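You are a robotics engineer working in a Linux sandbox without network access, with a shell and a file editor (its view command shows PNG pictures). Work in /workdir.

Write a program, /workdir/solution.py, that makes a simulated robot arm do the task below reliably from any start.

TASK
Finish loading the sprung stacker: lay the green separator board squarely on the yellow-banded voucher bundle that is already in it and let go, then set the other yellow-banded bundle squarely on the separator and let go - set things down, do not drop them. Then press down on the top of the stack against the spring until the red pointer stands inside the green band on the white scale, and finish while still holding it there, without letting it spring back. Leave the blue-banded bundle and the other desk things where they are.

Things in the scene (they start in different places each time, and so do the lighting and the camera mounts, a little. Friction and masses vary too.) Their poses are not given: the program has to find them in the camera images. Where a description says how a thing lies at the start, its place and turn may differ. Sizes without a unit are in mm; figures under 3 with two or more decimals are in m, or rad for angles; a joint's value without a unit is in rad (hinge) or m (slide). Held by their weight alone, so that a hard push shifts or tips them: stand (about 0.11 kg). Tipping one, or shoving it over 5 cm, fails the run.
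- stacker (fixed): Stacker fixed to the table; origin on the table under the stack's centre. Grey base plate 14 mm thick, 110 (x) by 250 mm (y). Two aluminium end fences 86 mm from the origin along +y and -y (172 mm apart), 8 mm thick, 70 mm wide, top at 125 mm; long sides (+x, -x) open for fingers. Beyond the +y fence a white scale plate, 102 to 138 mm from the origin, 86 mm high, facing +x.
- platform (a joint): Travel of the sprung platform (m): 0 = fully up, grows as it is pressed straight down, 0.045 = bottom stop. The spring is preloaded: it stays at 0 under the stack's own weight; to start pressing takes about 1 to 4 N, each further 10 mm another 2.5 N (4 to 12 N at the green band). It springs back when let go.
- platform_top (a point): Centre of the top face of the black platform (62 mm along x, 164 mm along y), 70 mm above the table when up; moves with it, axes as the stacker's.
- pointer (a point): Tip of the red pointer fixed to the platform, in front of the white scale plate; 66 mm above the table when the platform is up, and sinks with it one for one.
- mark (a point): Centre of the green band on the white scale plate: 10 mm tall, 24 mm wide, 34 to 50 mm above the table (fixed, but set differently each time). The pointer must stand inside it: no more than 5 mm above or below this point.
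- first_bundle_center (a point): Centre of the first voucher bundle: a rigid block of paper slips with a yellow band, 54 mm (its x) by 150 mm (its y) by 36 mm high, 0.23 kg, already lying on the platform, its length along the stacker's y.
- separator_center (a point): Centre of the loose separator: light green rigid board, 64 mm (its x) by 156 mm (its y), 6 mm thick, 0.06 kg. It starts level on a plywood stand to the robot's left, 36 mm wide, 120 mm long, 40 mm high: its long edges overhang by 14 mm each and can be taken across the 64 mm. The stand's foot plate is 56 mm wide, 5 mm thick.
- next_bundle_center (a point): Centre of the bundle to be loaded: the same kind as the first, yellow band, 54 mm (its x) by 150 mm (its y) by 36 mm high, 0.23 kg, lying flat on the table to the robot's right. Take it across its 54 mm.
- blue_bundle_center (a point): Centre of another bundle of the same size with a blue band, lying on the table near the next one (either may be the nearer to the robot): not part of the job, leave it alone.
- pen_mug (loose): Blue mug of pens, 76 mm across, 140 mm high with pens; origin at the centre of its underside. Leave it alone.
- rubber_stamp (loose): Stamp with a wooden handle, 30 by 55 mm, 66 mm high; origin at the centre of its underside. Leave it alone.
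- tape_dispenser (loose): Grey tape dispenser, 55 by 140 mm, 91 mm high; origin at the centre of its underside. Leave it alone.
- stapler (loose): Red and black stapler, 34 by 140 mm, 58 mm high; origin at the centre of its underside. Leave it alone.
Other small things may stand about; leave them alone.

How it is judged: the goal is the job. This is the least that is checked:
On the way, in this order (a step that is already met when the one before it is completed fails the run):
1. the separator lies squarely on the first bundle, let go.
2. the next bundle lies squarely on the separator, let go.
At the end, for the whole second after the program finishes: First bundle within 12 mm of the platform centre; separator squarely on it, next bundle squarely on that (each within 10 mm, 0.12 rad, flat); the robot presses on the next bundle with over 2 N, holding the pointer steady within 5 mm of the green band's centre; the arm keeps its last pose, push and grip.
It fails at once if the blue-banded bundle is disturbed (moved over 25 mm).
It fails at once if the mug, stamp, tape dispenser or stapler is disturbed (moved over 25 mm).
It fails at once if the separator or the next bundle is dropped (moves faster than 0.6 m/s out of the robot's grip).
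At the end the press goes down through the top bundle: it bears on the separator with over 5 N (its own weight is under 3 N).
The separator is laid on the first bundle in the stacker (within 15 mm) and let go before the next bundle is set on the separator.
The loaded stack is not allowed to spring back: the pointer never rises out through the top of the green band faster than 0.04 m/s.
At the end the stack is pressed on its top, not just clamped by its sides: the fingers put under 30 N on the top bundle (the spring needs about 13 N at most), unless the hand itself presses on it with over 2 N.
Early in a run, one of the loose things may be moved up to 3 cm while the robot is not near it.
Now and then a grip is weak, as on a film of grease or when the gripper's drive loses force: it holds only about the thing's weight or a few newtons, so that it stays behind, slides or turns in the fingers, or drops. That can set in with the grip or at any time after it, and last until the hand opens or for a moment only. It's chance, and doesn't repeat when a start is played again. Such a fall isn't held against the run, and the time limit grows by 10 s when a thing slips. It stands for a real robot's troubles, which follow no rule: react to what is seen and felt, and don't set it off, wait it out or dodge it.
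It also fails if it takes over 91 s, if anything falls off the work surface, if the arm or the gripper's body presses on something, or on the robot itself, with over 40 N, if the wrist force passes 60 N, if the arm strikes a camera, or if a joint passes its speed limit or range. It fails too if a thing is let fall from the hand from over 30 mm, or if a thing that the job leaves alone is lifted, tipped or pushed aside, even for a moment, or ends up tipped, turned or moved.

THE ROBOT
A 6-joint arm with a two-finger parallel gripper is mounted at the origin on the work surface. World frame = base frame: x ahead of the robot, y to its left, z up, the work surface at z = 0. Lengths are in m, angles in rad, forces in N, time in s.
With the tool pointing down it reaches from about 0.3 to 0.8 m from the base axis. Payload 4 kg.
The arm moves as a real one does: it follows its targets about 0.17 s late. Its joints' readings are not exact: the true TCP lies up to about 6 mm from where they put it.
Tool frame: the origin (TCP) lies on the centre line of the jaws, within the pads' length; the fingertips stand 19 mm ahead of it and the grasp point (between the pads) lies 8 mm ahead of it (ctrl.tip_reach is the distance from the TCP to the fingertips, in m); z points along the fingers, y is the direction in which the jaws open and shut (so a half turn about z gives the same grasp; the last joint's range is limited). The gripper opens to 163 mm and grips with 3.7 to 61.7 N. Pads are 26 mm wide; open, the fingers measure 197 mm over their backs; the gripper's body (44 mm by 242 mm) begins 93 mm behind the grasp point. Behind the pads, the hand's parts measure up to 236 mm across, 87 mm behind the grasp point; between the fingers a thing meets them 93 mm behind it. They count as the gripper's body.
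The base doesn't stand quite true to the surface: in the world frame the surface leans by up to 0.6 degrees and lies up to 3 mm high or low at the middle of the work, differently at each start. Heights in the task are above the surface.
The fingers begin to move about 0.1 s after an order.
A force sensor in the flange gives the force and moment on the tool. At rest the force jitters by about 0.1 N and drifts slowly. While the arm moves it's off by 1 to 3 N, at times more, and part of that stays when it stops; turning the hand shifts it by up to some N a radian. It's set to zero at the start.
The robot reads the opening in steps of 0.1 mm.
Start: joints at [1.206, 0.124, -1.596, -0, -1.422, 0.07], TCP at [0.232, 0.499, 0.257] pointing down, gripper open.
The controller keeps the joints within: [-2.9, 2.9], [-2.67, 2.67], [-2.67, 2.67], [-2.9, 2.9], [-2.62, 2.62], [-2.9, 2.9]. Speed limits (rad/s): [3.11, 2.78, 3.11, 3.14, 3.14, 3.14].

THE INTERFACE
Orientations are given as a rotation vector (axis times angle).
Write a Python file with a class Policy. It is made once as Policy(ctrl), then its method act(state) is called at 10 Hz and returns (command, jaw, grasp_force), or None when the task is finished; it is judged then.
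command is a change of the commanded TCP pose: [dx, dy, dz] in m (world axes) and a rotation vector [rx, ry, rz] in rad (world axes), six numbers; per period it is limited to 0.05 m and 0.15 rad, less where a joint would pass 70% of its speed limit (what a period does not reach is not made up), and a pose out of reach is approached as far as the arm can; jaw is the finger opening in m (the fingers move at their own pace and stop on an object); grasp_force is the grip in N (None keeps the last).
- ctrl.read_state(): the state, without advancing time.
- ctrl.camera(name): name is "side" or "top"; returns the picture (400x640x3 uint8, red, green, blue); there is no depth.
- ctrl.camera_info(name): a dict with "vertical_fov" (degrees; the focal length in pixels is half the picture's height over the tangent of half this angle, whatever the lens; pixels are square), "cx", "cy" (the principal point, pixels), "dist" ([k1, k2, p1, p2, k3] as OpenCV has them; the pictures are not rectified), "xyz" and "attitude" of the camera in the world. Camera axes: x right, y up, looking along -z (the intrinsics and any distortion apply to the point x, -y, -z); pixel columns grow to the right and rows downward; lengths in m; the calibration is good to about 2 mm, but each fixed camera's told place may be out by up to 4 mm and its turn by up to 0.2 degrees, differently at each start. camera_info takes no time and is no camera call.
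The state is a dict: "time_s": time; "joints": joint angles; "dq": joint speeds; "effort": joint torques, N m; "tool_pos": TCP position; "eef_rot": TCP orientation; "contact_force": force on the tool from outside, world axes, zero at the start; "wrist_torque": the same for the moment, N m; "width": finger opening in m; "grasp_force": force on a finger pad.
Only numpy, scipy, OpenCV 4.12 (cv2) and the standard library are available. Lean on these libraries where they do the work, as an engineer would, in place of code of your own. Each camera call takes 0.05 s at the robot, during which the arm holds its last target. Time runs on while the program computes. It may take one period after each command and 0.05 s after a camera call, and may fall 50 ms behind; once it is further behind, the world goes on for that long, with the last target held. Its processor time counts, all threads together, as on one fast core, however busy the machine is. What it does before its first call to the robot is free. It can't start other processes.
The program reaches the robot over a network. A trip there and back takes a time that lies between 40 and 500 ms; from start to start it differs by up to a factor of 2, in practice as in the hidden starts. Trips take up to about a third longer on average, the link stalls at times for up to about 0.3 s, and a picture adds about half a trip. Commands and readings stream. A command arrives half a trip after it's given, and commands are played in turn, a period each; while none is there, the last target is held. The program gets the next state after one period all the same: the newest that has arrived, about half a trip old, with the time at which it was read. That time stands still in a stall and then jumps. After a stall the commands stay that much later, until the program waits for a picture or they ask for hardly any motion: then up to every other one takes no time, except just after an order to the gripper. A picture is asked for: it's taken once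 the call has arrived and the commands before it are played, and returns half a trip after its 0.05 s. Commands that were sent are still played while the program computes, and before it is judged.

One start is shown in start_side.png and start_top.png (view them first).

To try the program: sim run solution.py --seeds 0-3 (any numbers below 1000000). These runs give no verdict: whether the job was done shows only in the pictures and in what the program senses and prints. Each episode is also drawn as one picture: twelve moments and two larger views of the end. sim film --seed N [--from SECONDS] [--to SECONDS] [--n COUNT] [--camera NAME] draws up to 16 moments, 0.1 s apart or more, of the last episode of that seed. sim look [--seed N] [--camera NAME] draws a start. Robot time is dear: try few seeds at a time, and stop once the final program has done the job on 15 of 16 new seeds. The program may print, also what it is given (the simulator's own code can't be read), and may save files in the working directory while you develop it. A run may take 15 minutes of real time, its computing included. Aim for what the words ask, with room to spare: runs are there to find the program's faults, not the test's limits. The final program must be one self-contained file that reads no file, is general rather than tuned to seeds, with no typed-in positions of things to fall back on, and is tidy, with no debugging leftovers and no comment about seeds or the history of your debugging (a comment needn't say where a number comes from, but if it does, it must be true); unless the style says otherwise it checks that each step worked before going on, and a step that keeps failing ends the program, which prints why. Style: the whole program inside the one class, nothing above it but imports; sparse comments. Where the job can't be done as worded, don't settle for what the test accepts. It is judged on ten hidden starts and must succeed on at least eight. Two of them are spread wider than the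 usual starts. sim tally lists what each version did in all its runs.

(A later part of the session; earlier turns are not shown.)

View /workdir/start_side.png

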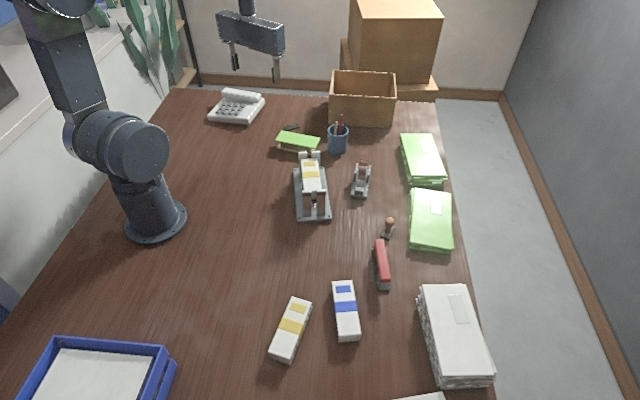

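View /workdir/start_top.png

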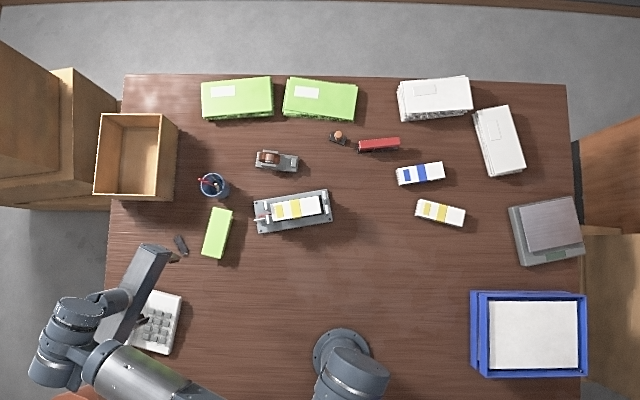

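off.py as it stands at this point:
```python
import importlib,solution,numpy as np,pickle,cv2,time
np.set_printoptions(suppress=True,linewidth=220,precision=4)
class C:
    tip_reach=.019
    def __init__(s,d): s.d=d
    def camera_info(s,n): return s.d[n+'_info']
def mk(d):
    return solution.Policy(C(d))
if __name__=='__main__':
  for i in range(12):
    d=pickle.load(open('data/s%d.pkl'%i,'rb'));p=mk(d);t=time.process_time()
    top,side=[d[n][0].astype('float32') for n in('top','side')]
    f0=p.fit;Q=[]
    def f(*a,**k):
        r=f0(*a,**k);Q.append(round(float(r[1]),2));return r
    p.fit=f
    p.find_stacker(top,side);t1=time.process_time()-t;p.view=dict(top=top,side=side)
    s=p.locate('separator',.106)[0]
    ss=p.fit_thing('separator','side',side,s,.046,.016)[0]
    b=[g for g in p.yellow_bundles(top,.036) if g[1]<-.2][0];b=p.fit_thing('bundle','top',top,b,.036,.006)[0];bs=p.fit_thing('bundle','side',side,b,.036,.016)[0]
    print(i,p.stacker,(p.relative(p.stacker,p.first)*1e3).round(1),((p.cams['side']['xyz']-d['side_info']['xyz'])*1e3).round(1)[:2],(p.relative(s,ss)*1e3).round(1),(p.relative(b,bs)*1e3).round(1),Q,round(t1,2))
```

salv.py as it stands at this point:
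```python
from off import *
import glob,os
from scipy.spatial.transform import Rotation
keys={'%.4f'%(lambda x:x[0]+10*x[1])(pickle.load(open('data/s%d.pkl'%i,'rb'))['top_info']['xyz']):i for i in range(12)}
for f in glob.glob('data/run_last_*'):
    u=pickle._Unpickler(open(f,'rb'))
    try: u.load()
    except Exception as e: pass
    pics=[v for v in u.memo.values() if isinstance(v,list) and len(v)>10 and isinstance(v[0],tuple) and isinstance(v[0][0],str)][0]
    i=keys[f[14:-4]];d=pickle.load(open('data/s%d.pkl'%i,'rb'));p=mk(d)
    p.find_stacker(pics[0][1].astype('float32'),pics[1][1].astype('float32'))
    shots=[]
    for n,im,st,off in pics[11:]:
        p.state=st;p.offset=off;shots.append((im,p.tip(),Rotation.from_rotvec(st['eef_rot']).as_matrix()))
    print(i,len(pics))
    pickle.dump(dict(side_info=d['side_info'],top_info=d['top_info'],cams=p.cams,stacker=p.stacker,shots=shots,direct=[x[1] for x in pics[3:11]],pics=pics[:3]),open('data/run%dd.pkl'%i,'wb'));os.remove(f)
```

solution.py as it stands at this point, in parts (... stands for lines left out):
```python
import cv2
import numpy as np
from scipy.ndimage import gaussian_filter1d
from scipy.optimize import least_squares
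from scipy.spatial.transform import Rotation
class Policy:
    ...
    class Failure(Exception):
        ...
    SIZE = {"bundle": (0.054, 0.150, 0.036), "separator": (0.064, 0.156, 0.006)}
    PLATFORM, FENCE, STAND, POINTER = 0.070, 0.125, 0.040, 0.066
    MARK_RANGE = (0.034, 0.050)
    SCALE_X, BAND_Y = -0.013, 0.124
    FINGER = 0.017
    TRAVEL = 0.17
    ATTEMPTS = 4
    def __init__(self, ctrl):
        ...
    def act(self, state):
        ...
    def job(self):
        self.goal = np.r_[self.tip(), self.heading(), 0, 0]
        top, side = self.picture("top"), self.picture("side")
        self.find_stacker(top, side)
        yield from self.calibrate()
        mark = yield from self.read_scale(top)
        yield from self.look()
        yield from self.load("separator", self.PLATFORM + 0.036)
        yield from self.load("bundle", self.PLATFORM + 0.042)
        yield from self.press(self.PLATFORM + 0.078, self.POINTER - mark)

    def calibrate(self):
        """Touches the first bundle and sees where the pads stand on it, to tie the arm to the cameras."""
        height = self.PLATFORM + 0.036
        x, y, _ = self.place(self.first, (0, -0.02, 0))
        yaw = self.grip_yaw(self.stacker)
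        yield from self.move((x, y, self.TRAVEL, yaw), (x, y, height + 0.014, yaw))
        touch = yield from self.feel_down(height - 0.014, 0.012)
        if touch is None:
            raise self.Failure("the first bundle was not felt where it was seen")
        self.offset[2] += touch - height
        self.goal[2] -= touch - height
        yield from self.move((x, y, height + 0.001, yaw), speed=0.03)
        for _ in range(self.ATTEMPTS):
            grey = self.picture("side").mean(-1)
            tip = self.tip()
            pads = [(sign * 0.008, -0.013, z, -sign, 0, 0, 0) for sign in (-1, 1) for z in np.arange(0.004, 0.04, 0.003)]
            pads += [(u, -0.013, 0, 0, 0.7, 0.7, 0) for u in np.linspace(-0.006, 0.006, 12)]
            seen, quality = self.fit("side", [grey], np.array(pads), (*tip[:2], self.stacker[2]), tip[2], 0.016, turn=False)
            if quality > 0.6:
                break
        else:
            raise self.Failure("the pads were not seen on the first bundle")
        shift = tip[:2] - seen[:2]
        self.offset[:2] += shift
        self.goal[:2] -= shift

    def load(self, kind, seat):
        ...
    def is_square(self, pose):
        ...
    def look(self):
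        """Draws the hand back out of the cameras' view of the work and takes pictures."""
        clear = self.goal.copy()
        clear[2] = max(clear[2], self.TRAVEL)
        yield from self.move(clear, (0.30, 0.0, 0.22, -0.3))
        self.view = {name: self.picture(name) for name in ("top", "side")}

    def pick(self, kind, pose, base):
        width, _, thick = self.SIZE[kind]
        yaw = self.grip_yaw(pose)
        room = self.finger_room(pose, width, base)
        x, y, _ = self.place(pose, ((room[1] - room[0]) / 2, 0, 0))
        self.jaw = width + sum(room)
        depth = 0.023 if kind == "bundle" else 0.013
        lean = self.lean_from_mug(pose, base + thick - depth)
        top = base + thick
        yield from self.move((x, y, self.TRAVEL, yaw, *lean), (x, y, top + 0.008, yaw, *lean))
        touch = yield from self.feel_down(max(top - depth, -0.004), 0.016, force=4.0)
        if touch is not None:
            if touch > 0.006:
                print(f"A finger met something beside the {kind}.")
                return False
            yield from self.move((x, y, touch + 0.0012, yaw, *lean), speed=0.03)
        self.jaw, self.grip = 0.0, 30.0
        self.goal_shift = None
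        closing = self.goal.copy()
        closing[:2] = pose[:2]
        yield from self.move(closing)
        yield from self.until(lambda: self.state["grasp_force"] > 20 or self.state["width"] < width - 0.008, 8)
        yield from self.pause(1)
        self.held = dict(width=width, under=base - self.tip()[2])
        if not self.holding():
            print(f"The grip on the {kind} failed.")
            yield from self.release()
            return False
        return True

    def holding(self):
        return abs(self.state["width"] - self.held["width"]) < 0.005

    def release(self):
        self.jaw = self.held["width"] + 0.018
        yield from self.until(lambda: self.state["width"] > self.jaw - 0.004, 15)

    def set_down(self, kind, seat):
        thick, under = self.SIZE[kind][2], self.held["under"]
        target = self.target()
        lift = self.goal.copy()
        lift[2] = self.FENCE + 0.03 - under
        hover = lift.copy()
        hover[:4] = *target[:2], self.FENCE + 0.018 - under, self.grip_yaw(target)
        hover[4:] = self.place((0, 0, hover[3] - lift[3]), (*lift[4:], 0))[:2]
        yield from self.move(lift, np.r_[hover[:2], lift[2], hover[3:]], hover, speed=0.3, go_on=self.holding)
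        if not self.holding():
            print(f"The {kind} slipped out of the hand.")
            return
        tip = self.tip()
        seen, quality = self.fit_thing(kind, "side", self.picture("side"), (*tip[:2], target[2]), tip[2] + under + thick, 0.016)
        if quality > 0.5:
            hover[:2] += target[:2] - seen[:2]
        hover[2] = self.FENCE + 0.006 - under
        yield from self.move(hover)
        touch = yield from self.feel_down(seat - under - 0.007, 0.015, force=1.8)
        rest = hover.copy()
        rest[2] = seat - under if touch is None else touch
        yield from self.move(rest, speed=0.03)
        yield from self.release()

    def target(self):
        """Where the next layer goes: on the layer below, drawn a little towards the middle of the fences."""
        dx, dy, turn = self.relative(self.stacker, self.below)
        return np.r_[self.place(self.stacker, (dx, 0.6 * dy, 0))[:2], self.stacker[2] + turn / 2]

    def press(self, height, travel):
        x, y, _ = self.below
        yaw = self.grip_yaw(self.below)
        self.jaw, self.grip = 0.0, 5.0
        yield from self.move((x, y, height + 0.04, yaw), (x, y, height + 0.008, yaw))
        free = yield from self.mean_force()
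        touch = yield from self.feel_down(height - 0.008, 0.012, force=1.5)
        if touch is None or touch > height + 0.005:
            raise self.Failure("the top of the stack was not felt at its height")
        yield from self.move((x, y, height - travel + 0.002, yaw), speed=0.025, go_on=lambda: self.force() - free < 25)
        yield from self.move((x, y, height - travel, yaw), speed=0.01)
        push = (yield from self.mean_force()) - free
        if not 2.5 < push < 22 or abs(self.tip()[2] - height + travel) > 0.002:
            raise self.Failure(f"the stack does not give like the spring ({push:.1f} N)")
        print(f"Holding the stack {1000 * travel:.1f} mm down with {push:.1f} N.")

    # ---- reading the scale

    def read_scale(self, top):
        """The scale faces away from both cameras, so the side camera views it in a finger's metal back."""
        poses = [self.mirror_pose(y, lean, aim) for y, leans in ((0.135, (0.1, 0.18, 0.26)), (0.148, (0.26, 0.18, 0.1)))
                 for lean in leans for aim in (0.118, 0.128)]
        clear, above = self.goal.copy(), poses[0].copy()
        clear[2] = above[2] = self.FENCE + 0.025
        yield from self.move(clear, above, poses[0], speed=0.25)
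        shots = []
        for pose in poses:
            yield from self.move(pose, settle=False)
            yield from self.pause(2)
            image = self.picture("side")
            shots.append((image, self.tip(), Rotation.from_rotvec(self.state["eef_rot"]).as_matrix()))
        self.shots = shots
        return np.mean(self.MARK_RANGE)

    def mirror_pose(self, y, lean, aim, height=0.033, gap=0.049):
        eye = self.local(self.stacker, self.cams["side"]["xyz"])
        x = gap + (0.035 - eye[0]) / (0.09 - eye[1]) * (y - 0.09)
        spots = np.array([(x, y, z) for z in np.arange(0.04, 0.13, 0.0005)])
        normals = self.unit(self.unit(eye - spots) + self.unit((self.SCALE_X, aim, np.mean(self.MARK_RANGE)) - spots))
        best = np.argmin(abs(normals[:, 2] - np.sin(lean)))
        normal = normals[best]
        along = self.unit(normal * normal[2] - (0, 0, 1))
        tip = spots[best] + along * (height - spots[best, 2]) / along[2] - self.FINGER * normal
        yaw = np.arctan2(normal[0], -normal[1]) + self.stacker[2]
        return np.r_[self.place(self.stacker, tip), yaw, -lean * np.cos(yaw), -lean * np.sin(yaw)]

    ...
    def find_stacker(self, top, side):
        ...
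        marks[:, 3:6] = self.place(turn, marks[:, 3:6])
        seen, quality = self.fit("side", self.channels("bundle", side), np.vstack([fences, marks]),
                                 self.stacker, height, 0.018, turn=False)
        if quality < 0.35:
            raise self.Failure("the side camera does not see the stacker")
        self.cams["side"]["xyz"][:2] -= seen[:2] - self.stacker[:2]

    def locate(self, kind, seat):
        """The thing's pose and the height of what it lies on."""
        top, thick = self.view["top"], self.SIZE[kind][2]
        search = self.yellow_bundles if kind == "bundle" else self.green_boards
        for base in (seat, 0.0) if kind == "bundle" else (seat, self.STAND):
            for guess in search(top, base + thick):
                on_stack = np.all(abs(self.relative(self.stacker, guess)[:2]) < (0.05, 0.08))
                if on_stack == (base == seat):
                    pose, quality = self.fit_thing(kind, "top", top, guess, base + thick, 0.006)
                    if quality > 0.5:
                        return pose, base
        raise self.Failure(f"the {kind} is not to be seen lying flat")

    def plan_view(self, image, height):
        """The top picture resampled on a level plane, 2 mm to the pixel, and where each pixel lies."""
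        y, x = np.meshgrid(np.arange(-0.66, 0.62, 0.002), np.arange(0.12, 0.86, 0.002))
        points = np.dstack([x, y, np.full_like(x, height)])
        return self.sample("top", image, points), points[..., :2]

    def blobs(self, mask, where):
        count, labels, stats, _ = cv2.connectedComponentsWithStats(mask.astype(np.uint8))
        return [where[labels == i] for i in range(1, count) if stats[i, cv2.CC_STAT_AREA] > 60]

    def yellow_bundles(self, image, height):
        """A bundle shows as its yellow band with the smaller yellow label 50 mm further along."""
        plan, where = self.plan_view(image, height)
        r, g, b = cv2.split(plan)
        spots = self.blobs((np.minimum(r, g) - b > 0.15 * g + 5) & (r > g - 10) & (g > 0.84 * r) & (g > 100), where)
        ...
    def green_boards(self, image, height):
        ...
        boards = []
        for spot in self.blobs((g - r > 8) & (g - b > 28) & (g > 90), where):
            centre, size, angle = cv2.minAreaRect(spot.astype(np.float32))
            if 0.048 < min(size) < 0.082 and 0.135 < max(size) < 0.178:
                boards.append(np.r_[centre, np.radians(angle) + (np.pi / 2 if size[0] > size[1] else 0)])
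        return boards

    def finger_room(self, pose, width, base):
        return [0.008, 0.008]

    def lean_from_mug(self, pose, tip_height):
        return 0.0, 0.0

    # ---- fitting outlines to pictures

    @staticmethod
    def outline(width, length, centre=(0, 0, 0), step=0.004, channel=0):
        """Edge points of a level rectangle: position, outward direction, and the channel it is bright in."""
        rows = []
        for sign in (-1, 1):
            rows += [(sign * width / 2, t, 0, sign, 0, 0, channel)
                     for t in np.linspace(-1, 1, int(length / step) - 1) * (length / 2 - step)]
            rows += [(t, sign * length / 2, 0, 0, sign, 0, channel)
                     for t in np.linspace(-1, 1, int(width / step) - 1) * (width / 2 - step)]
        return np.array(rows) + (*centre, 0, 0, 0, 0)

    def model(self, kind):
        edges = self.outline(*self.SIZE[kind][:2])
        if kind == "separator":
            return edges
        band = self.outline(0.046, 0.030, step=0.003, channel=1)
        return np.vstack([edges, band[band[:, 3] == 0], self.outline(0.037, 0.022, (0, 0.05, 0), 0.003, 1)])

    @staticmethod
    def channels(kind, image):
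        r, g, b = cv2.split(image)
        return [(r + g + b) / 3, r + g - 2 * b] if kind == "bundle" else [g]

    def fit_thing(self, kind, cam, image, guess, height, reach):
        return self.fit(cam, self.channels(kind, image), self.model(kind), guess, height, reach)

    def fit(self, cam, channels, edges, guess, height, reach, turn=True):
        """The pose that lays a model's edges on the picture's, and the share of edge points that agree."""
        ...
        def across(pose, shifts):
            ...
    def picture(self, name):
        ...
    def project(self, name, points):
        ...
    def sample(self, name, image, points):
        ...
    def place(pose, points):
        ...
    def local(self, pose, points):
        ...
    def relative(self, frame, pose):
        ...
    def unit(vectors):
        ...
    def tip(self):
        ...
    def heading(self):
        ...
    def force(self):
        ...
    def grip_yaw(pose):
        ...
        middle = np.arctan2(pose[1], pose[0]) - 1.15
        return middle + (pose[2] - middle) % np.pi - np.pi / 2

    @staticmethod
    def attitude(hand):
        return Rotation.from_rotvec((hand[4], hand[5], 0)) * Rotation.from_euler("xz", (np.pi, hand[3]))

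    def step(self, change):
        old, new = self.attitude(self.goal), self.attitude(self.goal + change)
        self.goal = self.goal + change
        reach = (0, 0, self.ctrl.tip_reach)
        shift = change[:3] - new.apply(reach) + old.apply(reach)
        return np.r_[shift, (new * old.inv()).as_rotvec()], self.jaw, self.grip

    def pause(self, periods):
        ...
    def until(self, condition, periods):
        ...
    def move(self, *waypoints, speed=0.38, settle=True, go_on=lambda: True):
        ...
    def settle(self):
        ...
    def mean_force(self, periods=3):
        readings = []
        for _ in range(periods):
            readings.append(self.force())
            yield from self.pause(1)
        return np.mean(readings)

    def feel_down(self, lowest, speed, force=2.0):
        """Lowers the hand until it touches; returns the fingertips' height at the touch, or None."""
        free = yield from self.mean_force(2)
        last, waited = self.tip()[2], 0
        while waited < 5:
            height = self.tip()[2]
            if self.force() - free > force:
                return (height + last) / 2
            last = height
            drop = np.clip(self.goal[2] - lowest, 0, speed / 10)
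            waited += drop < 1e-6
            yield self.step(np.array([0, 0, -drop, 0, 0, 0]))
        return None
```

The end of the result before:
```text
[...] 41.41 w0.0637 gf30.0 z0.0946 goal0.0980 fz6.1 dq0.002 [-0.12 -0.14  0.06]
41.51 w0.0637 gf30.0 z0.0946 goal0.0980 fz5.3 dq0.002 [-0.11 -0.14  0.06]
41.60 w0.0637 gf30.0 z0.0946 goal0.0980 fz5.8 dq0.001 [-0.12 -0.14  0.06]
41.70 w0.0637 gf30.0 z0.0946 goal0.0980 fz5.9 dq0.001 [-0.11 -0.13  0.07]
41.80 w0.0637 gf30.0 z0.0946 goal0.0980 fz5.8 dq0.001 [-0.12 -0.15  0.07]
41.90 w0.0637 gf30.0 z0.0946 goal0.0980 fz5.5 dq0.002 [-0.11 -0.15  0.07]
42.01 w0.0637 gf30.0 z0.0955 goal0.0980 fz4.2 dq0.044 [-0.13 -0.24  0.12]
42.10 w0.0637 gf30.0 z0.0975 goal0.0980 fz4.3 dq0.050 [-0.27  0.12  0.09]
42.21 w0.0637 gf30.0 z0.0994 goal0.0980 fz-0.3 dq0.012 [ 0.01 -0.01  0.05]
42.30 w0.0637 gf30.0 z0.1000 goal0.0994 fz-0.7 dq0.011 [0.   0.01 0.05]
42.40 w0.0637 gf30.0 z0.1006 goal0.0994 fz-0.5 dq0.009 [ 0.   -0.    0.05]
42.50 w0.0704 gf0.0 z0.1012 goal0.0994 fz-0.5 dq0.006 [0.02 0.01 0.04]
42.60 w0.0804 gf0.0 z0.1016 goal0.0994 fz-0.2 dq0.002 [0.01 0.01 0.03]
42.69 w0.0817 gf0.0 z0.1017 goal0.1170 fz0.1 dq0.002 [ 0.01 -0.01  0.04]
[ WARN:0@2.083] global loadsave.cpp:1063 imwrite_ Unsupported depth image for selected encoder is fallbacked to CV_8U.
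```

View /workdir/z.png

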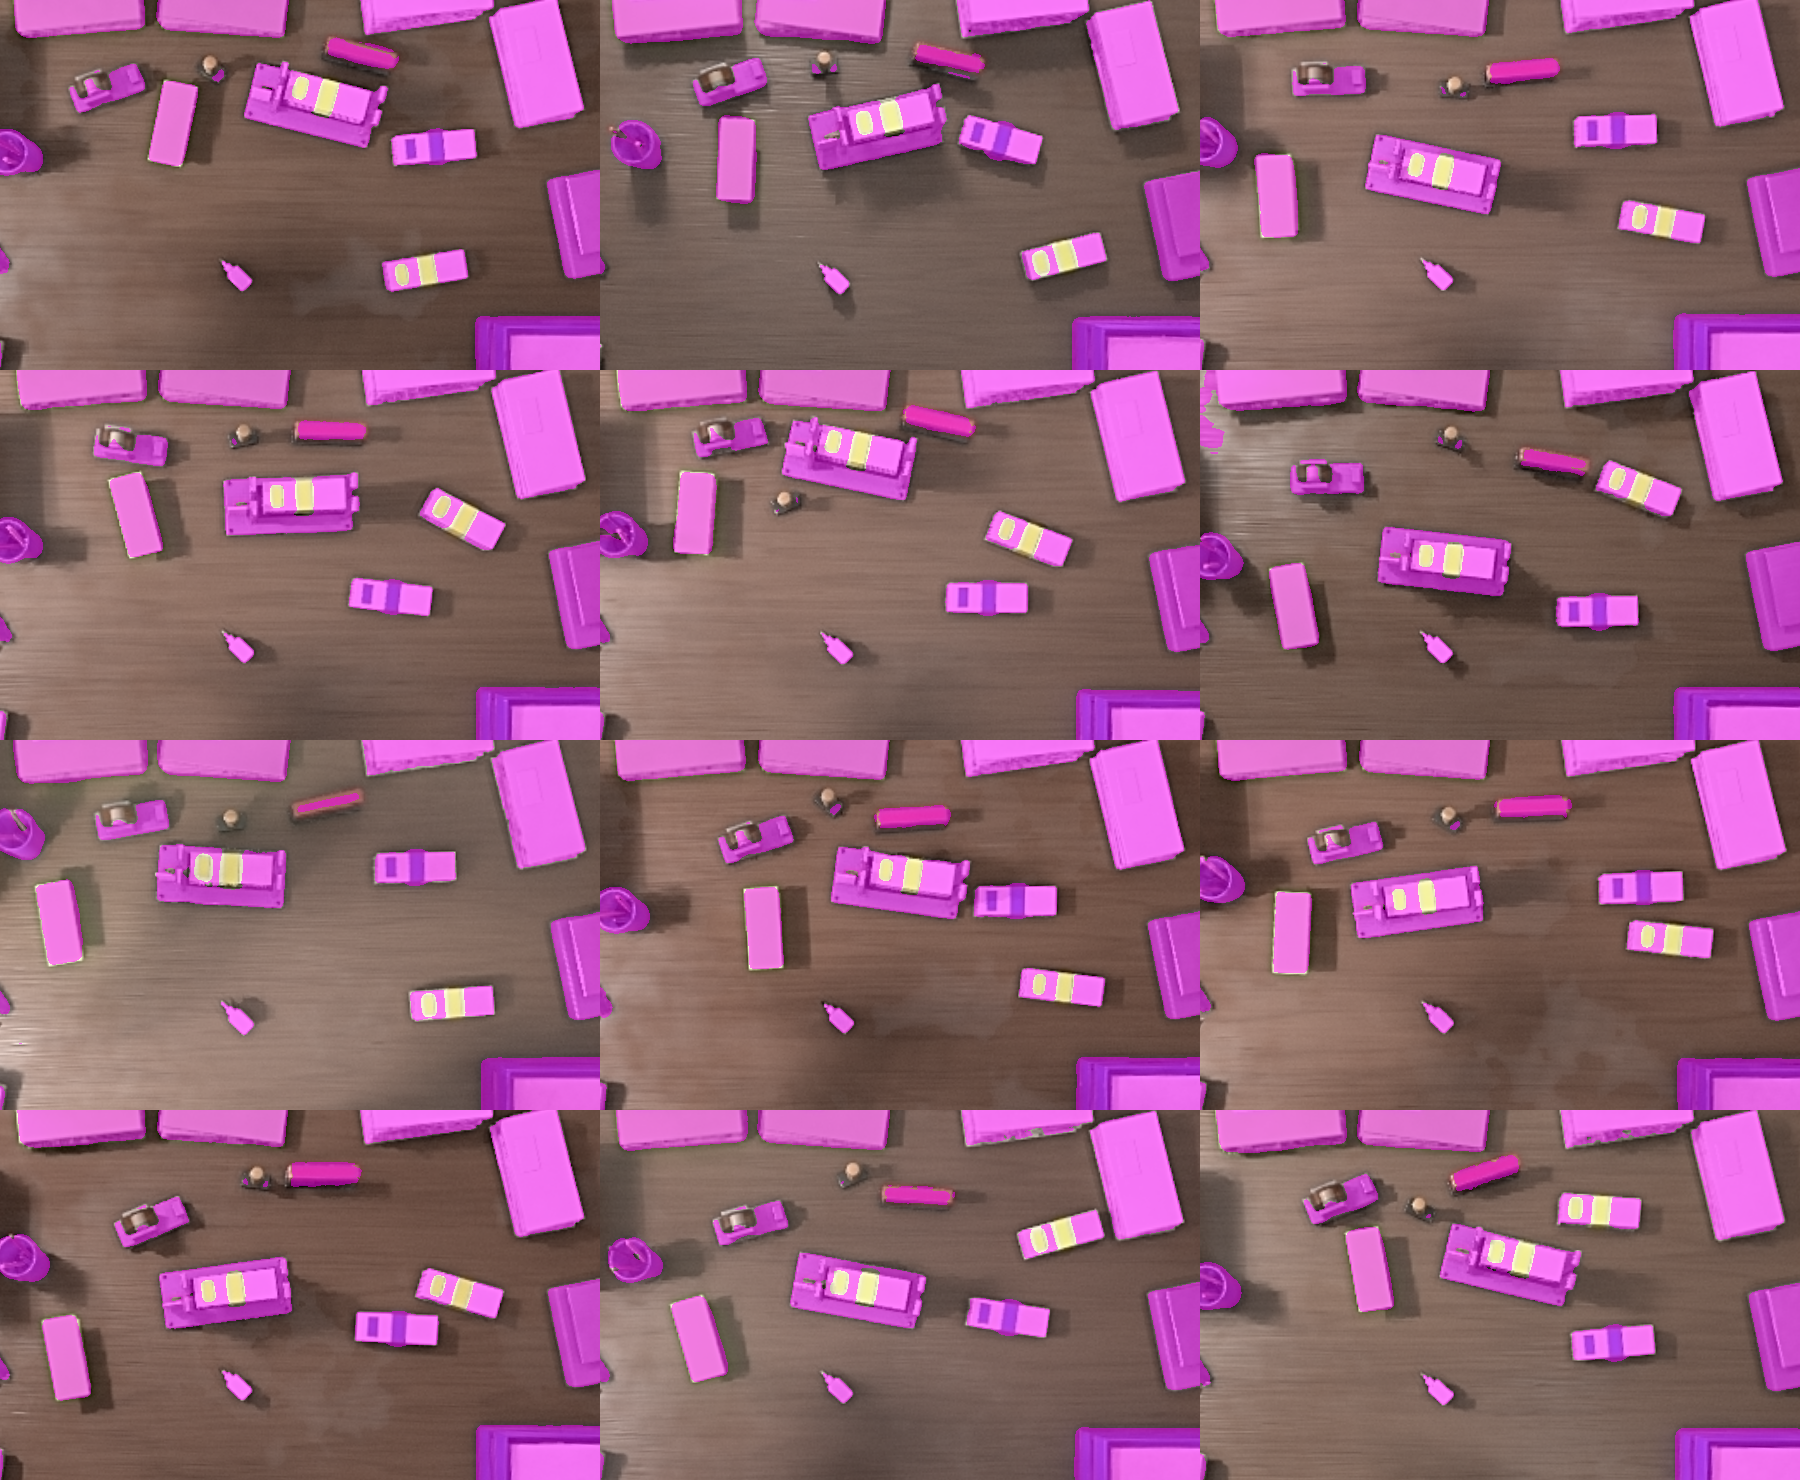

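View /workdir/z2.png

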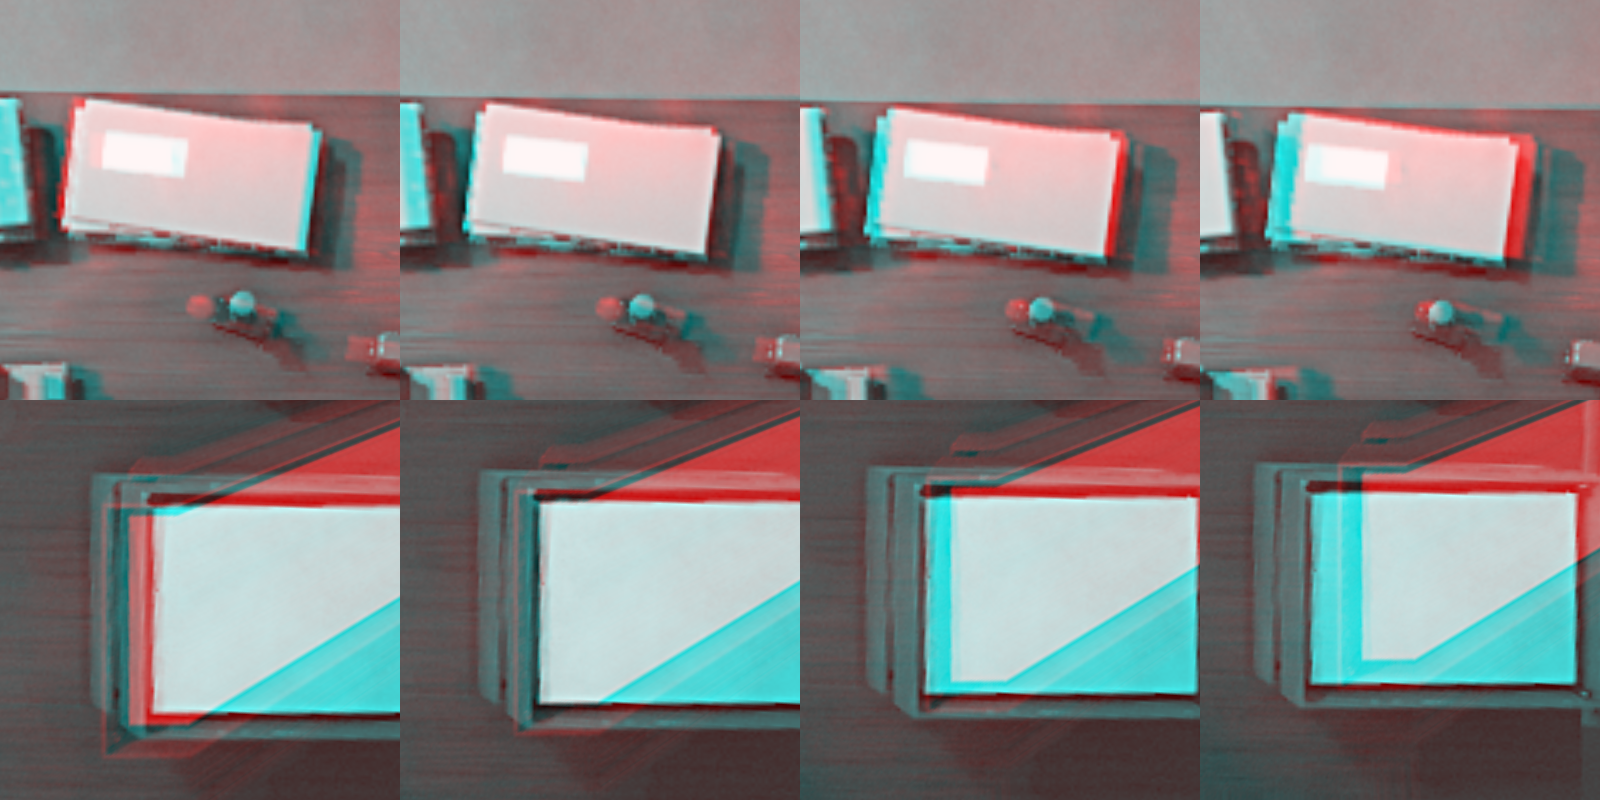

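```bash
cd /workdir; python3 - <<'E'
import re
t=open('solution.py').read()
def sub(name,new,nxt):
    global t
    a=t.index("    def %s("%name); b=t.index(nxt,a+10); t=t[:a]+new.strip('\n')+"\n\n"+t[b:]
sub('pick','''
    def pick(self, kind, pose, base):
        width, _, thick = self.SIZE[kind]
        top = base + thick
        depth, lean = self.grip_plan(kind, pose, base)
        hand = np.r_[pose[:2], self.TRAVEL, self.grip_yaw(pose), lean]
        self.jaw = opening = width + 2 * self.finger_room(pose, width, top)
        yield from self.move(hand, self.at_height(hand, top + 0.009))
        on_table = top - depth < 0
        touch = yield from self.feel_down(top - depth, force=4.0, clear_below=-1 if on_table else top - 0.008)
        if touch is not None and not (on_table and touch < 0.004):
            print(f"A finger met something beside the {kind}.")
            return False
        for _ in range(self.ATTEMPTS):
            self.jaw, self.grip = 0.0, 30.0
            yield from self.until(lambda: self.state["grasp_force"] > 20 or self.state["width"] < width - 0.008, 9)
            yield from self.pause(1)
            if self.state["grasp_force"] > 20 and abs(self.state["width"] - width) < 0.005:
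                self.held = dict(under=base - self.tip()[2], turn=pose[2] - hand[3])
                return True
            print(f"The grip on the {kind} is not firm.")
            yield from self.open(opening)
        return False

    def holding(self):
        return self.state["width"] > 0.03

    def open(self, opening):
        self.jaw = opening
        yield from self.pause(2)
        if not (yield from self.until(lambda: self.state["width"] > opening - 0.004, 20)):
            raise self.Failure("the fingers do not open")

    def set_down(self, kind, seat):
        width, _, thick = self.SIZE[kind]
        under, target = self.held["under"], self.target()
        lift = self.at_height(self.goal, self.FENCE + 0.033 - under)
        hand = np.r_[target[:2], lift[2], self.grip_yaw(target), 0, 0]
        hand[4:] = self.place((0, 0, hand[3] - lift[3]), (*lift[4:], 0))[:2]
        yield from self.move(lift, hand, self.at_height(hand, lift[2] - 0.01), speed=0.3, go_on=self.holding)
        image = self.picture("side")
        if not self.holding():
            print(f"The {kind} slipped out of the hand.")
            return

        # A thing that has slid down in the fingers seems to have come towards the side camera.
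        tip, sag = self.tip(), 0.0
        seen, quality = self.fit_thing(kind, "side", image, (*tip[:2], hand[3] + self.held["turn"]), tip[2] + under + thick, 0.024)
        if quality > 0.45:
            sight = self.cams["side"]["xyz"] - (*seen[:2], tip[2])
            sight /= sight[2]
            sag = max(0.0, -0.004 - self.local(target, (*seen[:2], 0))[1] + self.local(target, tip)[1]) / np.hypot(*sight[:2])
            hand[:2] += target[:2] - (seen[:2] - sag * sight[:2])
        yield from self.move(self.at_height(hand, self.FENCE + 0.005 - under + sag))
        touch = yield from self.feel_down(seat - under - 0.007, force=1.8, speed=0.016)
        if touch is None:
            print(f"The stack was not felt under the {kind}.")
        yield from self.open(width + 0.018)
''',"    def target(")
sub('read_scale','''
    def read_scale(self):
        """The scale faces away from both cameras, so the side camera views it in a finger's metal back."""
        poses = self.mirror_plan()
        if not poses:
            print("No room to view the scale: aiming for the middle of the band's range.")
            return np.mean(self.MARK_RANGE)
        above = self.FENCE + 0.025
        yield from self.move(self.at_height(self.goal, above), self.at_height(poses[0], above), poses[0], speed=0.25)
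        self.shots, deadline = [], self.state["time_s"] + 17
        for pose in poses:
            yield from self.move(pose, settle=False)
            yield from self.pause(2)
            image = np.mean([self.picture("side") for _ in range(3)], 0)
            self.shots.append((image, self.tip(), Rotation.from_rotvec(self.state["eef_rot"]).as_matrix()))
            if self.state["time_s"] > deadline:
                break
        return np.mean(self.MARK_RANGE)

    def mirror_plan(self):
        """Mirror poses clear of the desk things; leaning more only as the hand's low end rises over 98 mm."""
        plan, where = self.plan_view(self.view["top"], 0.0)
        taken = self.clutter(plan) & ~self.stacker_shadow(where)
        paper = plan[..., 1] > plan[..., 0] + 4
        mug = self.mug_points()
        for lowest, obstacles in ((0.030, taken), (0.048, taken & ~cv2.dilate(paper.astype(np.uint8), np.ones((9, 9))).astype(bool))):
            heights = np.linspace(lowest, max(0.048, lowest + 0.006), 5)
            for y in (0.128, 0.118, 0.138):
                poses = [self.mirror_pose(y, min(0.04 + 6.5 * height, 0.35), aim, height)
                         for aim, order in ((0.120, -1), (0.114, 1), (0.126, -1)) for height in heights[::order]]
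                if all(self.mirror_fits(pose, where[obstacles], mug) for pose in poses[5::2]):
                    return poses
        return []

    def mirror_fits(self, hand, obstacles, mug):
        frame = (hand[0], hand[1], hand[3])
        x, y, _ = self.local(frame, np.c_[obstacles, np.zeros(len(obstacles))]).T
        near_fingers = (abs(x) < 0.019) & (y > -0.023) & (y < 0.032)
        x, y, _ = self.local(frame, mug).T
        return near_fingers.sum() < 4 and not np.any((abs(x) < 0.045) & (y > -0.11) & (y < 0.175))

    def stacker_shadow(self, where):
        """Which table points the stacker hides from the top camera."""
        eye = self.cams["top"]["xyz"]
        hidden = np.zeros(where.shape[:2], bool)
        for half_x, y0, y1, height in ((0.064, -0.114, 0.154, 0.007), (0.044, -0.103, 0.103, 0.07), (0.044, -0.103, 0.103, self.FENCE)):
            points = where + (eye[:2] - where) * height / eye[2]
            x, y, _ = np.moveaxis(self.local(self.stacker, np.dstack([points, np.zeros(hidden.shape)])), -1, 0)
            hidden |= (abs(x) < half_x) & (y > y0) & (y < y1)
        return hidden
''',"    def mirror_pose(")
t=t.replace("aim, height=0.033, gap=0.049):","aim, height):").replace("x = gap + (","x = 0.048 + (")
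sub('finger_room','''
    @staticmethod
    def clutter(plan):
        """Which pixels of a plan view are not the brown table, lit or in shadow."""
        r, g, b = cv2.split(cv2.GaussianBlur(plan, (0, 0), 1))
        brown, bright = (r - b) / (r + g + b + 1), (r + g + b) / 3
        brown /= np.median(brown)
        bright /= cv2.medianBlur(bright.astype(np.uint8), 101)
        mask = (brown < 0.4) | (g > r) | (g < 0.62 * r) | (bright > 1.45) | ((bright < 0.7) & (brown < 0.95))
        return cv2.morphologyEx(mask.astype(np.uint8), cv2.MORPH_OPEN, np.ones((3, 3))).astype(bool)

    def mug_points(self):
        plan, where = self.plan_view(self.view["top"], 0.1)
        blue = where[(plan[..., 2] > plan[..., 0] + 18) & (where[..., 1] > self.stacker[1])]
        return np.c_[blue, np.zeros(len(blue))]

    def finger_room(self, pose, width, top):
        """The gap to leave between each finger and the thing: half of what its neighbours allow."""
        if top > self.PLATFORM:
            return 0.011
        plan, where = self.plan_view(self.view["top"], top)
        others = where[self.clutter(plan)]
        x, y, _ = abs(self.local(pose, np.c_[others, np.zeros(len(others))])).T
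        gaps = x[(y < 0.02) & (x > width / 2 + 0.018)] - width / 2
        return np.clip((gaps.min(initial=1) - self.FINGER) / 2, 0.006, 0.012)

    def grip_plan(self, kind, pose, base):
        """How far below the thing's top the fingertips go, and the lean that lifts the hand's body off the mug."""
        if kind == "bundle":
            fences = self.place(self.stacker, [(x, y, 0) for x in (-0.035, 0, 0.035) for y in (-0.09, 0.09)])
            crowded = base < self.PLATFORM and np.any(np.all(abs(self.local(pose, fences)) < (0.135, 0.04, 1), 1))
            return (0.009 if crowded else 0.023), (0, 0)
        if base > self.PLATFORM:
            return 0.0055, (0, 0)
        x, y, _ = self.local(pose, self.mug_points()).T
        under_body = x[(abs(x) < 0.14) & (abs(y) < 0.04)]
        if len(under_body) < 4:
            return 0.013, (0, 0)
        return 0.012, self.place((0, 0, pose[2]), (0, -0.15 * np.sign(under_body.mean()), 0))[:2]
''',"    # ---- fitting")
a=t.index("    def feel_down(")
t=t[:a]+'''    def feel_down(self, lowest, force=2.0, speed=0.012, clear_below=-1.0, back_off=True):
        """Lowers the hand until it touches; returns the fingertips' height at the touch, or None."""
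        free = yield from self.mean_force(2)
        last, waited = self.tip()[2], 0
        while waited < 4:
            height = self.tip()[2]
            if self.force() - free > force:
                touch = (height + last) / 2
                if back_off:
                    yield self.step(np.array([0, 0, touch + 0.002 - self.goal[2], 0, 0, 0]))
                    yield from self.pause(2)
                return touch
            last = height
            pace = 0.035 if self.goal[2] < clear_below else speed
            floor = max(lowest, height - 0.45 * pace)
            drop = np.clip(self.goal[2] - floor, 0, pace / 10)
            waited += self.goal[2] < lowest + 1e-6 or drop < 1e-6 and abs(self.state["dq"]).max() < 0.003
            yield self.step(np.array([0, 0, -drop, 0, 0, 0]))
        return None
'''
t=t.replace('''    def step(self, change):''','''    @staticmethod
    def at_height(hand, height):
        return np.r_[hand[:2], height, hand[3:]]

    def step(self, change):''')
t=t.replace('''        top, side = self.picture("top"), self.picture("side")
        self.find_stacker(top, side)
''','''        self.view = {name: self.picture(name) for name in self.cams}
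        self.find_stacker(**self.view)
''').replace("self.read_scale(top)","self.read_scale()").replace('for name in ("top", "side")}','for name in self.cams}')
t=t.replace('''        clear = self.goal.copy()
        clear[2] = max(clear[2], self.TRAVEL)
        yield from self.move(clear, (0.30''','''        yield from self.move(self.at_height(self.goal, max(self.goal[2], self.TRAVEL + 0.01)), (0.30''')
t=t.replace("feel_down(height - 0.014, 0.012)","feel_down(height - 0.014)").replace("feel_down(height - 0.008, 0.012, force=1.5)","feel_down(height - 0.008, force=1.5, back_off=False)")
t=t.replace('''        yield from self.move((x, y, height + 0.001, yaw), speed=0.03)
''','''        yield from self.pause(2)
''')
sub('locate','''
    def locate(self, kind, seat):
        """The thing's pose and the height of what it lies on, which the side camera helps to tell."""
        top, thick = self.view["top"], self.SIZE[kind][2]
        search = self.yellow_bundles if kind == "bundle" else self.green_boards
        usual, other = (0.0, self.STAND) if kind == "bundle" else (self.STAND, 0.0)
        found = []
        for base, bonus in ((seat, 0.3), ((seat + self.FENCE) / 2, 0), (self.FENCE, 0), (usual, 0.2), (other, 0)):
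            for guess in search(top, base + thick):
                on_stack = np.all(abs(self.relative(self.stacker, guess)[:2]) < (0.05, 0.08))
                if on_stack != (base >= seat):
                    continue
                pose, quality = self.fit_thing(kind, "top", top, guess, base + thick, 0.006)
                if quality > 0.5:
                    seen, support = self.fit_thing(kind, "side", self.view["side"], pose, base + thick, 0.004)
                    found.append((support * (np.linalg.norm(seen[:2] - pose[:2]) < 0.008) + bonus, base, pose))
            if found and found[-1][0] > 0.7:
                break
        if not found:
            raise self.Failure(f"the {kind} is not to be seen lying flat")
        _, base, pose = max(found, key=lambda f: f[0])
        return pose, base
''',"    def plan_view(")
open('solution.py','w').write(t)
E
cat > t8.py <<'E'
from off import *
T=[]
for i in range(12):
    d=pickle.load(open('data/s%d.pkl'%i,'rb'));p=mk(d);p.view={n:d[n][0].astype('float32') for n in('top','side')};p.find_stacker(**p.view)
    t=time.process_time();P=p.mirror_plan();t1=time.process_time();s,bs=p.locate('separator',.106);t2=time.process_time()
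    b=[g for g in p.yellow_bundles(p.view['top'],.036) if g[1]<-.2][0];b=p.fit_thing('bundle','top',p.view['top'],b,.036,.006)[0]
    print(i,len(P),p.local(p.stacker,P[5][:3]) if P else '',P[0][3:] if P else '',bs,p.grip_plan('separator',s,bs),p.finger_room(s,.064,.046),p.grip_plan('bundle',b,0),p.finger_room(b,.054,.036).round(4),round(t1-t,2),round(t2-t1,2))
    plan,w=p.plan_view(p.view['top'],0);m=p.clutter(plan)&~p.stacker_shadow(w);a=plan[...,::-1].copy();a[m]=a[m]*.5+(128,0,128)
    if P:
        x,y,_=np.moveaxis(p.local((P[5][0],P[5][1],P[5][3]),np.dstack([w,w[...,0]*0])),-1,0);f=(abs(x)<.019)&(y>-.023)&(y<.032);a[f]=a[f]*.6+(0,100,0)
        f=(abs(x)<.022)&(y>-.09)&(y<.15);a[f]+=(0,20,20)
    T.append(np.clip(a[::-1,::-1][:,40:],0,255).astype('uint8'))
cv2.imwrite('z.png',np.vstack([np.hstack(T[i:i+3]) for i in (0,3,6,9)]))
E
python3 t8.py
```

View /workdir/z.png

```text
0 15 [0.0488 0.1331 0.026 ] [-1.0745 -0.1667  0.3078] 0.04 (0.013, (0, 0)) 0.012 (0.023, (0, 0)) 0.012 0.18 0.19
1 15 [0.0634 0.1321 0.026 ] [-0.7524 -0.2555  0.2392] 0.04 (0.013, (0, 0)) 0.012 (0.023, (0, 0)) 0.012 0.18 0.18
2 15 [0.0437 0.1345 0.0261] [-0.9549 -0.2022  0.2857] 0.04 (0.013, (0, 0)) 0.012 (0.023, (0, 0)) 0.012 0.18 0.17
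3 15 [0.0575 0.1326 0.026 ] [-0.8769 -0.2238  0.2691] 0.04 (0.013, (0, 0)) 0.006 (0.023, (0, 0)) 0.012 0.16 0.16
4 15 [0.0544 0.1377 0.0422] [-1.0317 -0.1797  0.3004] 0.04 (0.012, array([ 0.1496, -0.0112])) 0.010766163959011595 (0.023, (0, 0)) 0.012 0.2 0.17
5 15 [0.0463 0.1343 0.0261] [-0.8876 -0.2209  0.2715] 0.04 (0.013, (0, 0)) 0.012 (0.023, (0, 0)) 0.012 0.16 0.16
6 0   0.04 (0.013, (0, 0)) 0.012 (0.023, (0, 0)) 0.012 0.2 0.18
7 15 [0.0498 0.1332 0.026 ] [-0.976  -0.1961  0.2899] 0.04 (0.013, (0, 0)) 0.012 (0.023, (0, 0)) 0.012 0.18 0.2
8 15 [0.057  0.1335 0.026 ] [-0.7452 -0.2572  0.2373] 0.04 (0.013, (0, 0)) 0.012 (0.023, (0, 0)) 0.012 0.2 0.21
9 15 [0.0547 0.1336 0.0261] [-0.723  -0.2624  0.2316] 0.04 (0.013, (0, 0)) 0.012 (0.023, (0, 0)) 0.012 0.17 0.19
10 15 [0.0422 0.1342 0.026 ] [-0.9284 -0.2097  0.2802] 0.04 (0.013, (0, 0)) 0.012 (0.023, (0, 0)) 0.012 0.15 0.16
11 15 [0.0437 0.1331 0.026 ] [-1.0229 -0.1823  0.2988] 0.04 (0.013, (0, 0)) 0.012 (0.023, (0, 0)) 0.012 0.17 0.18
```

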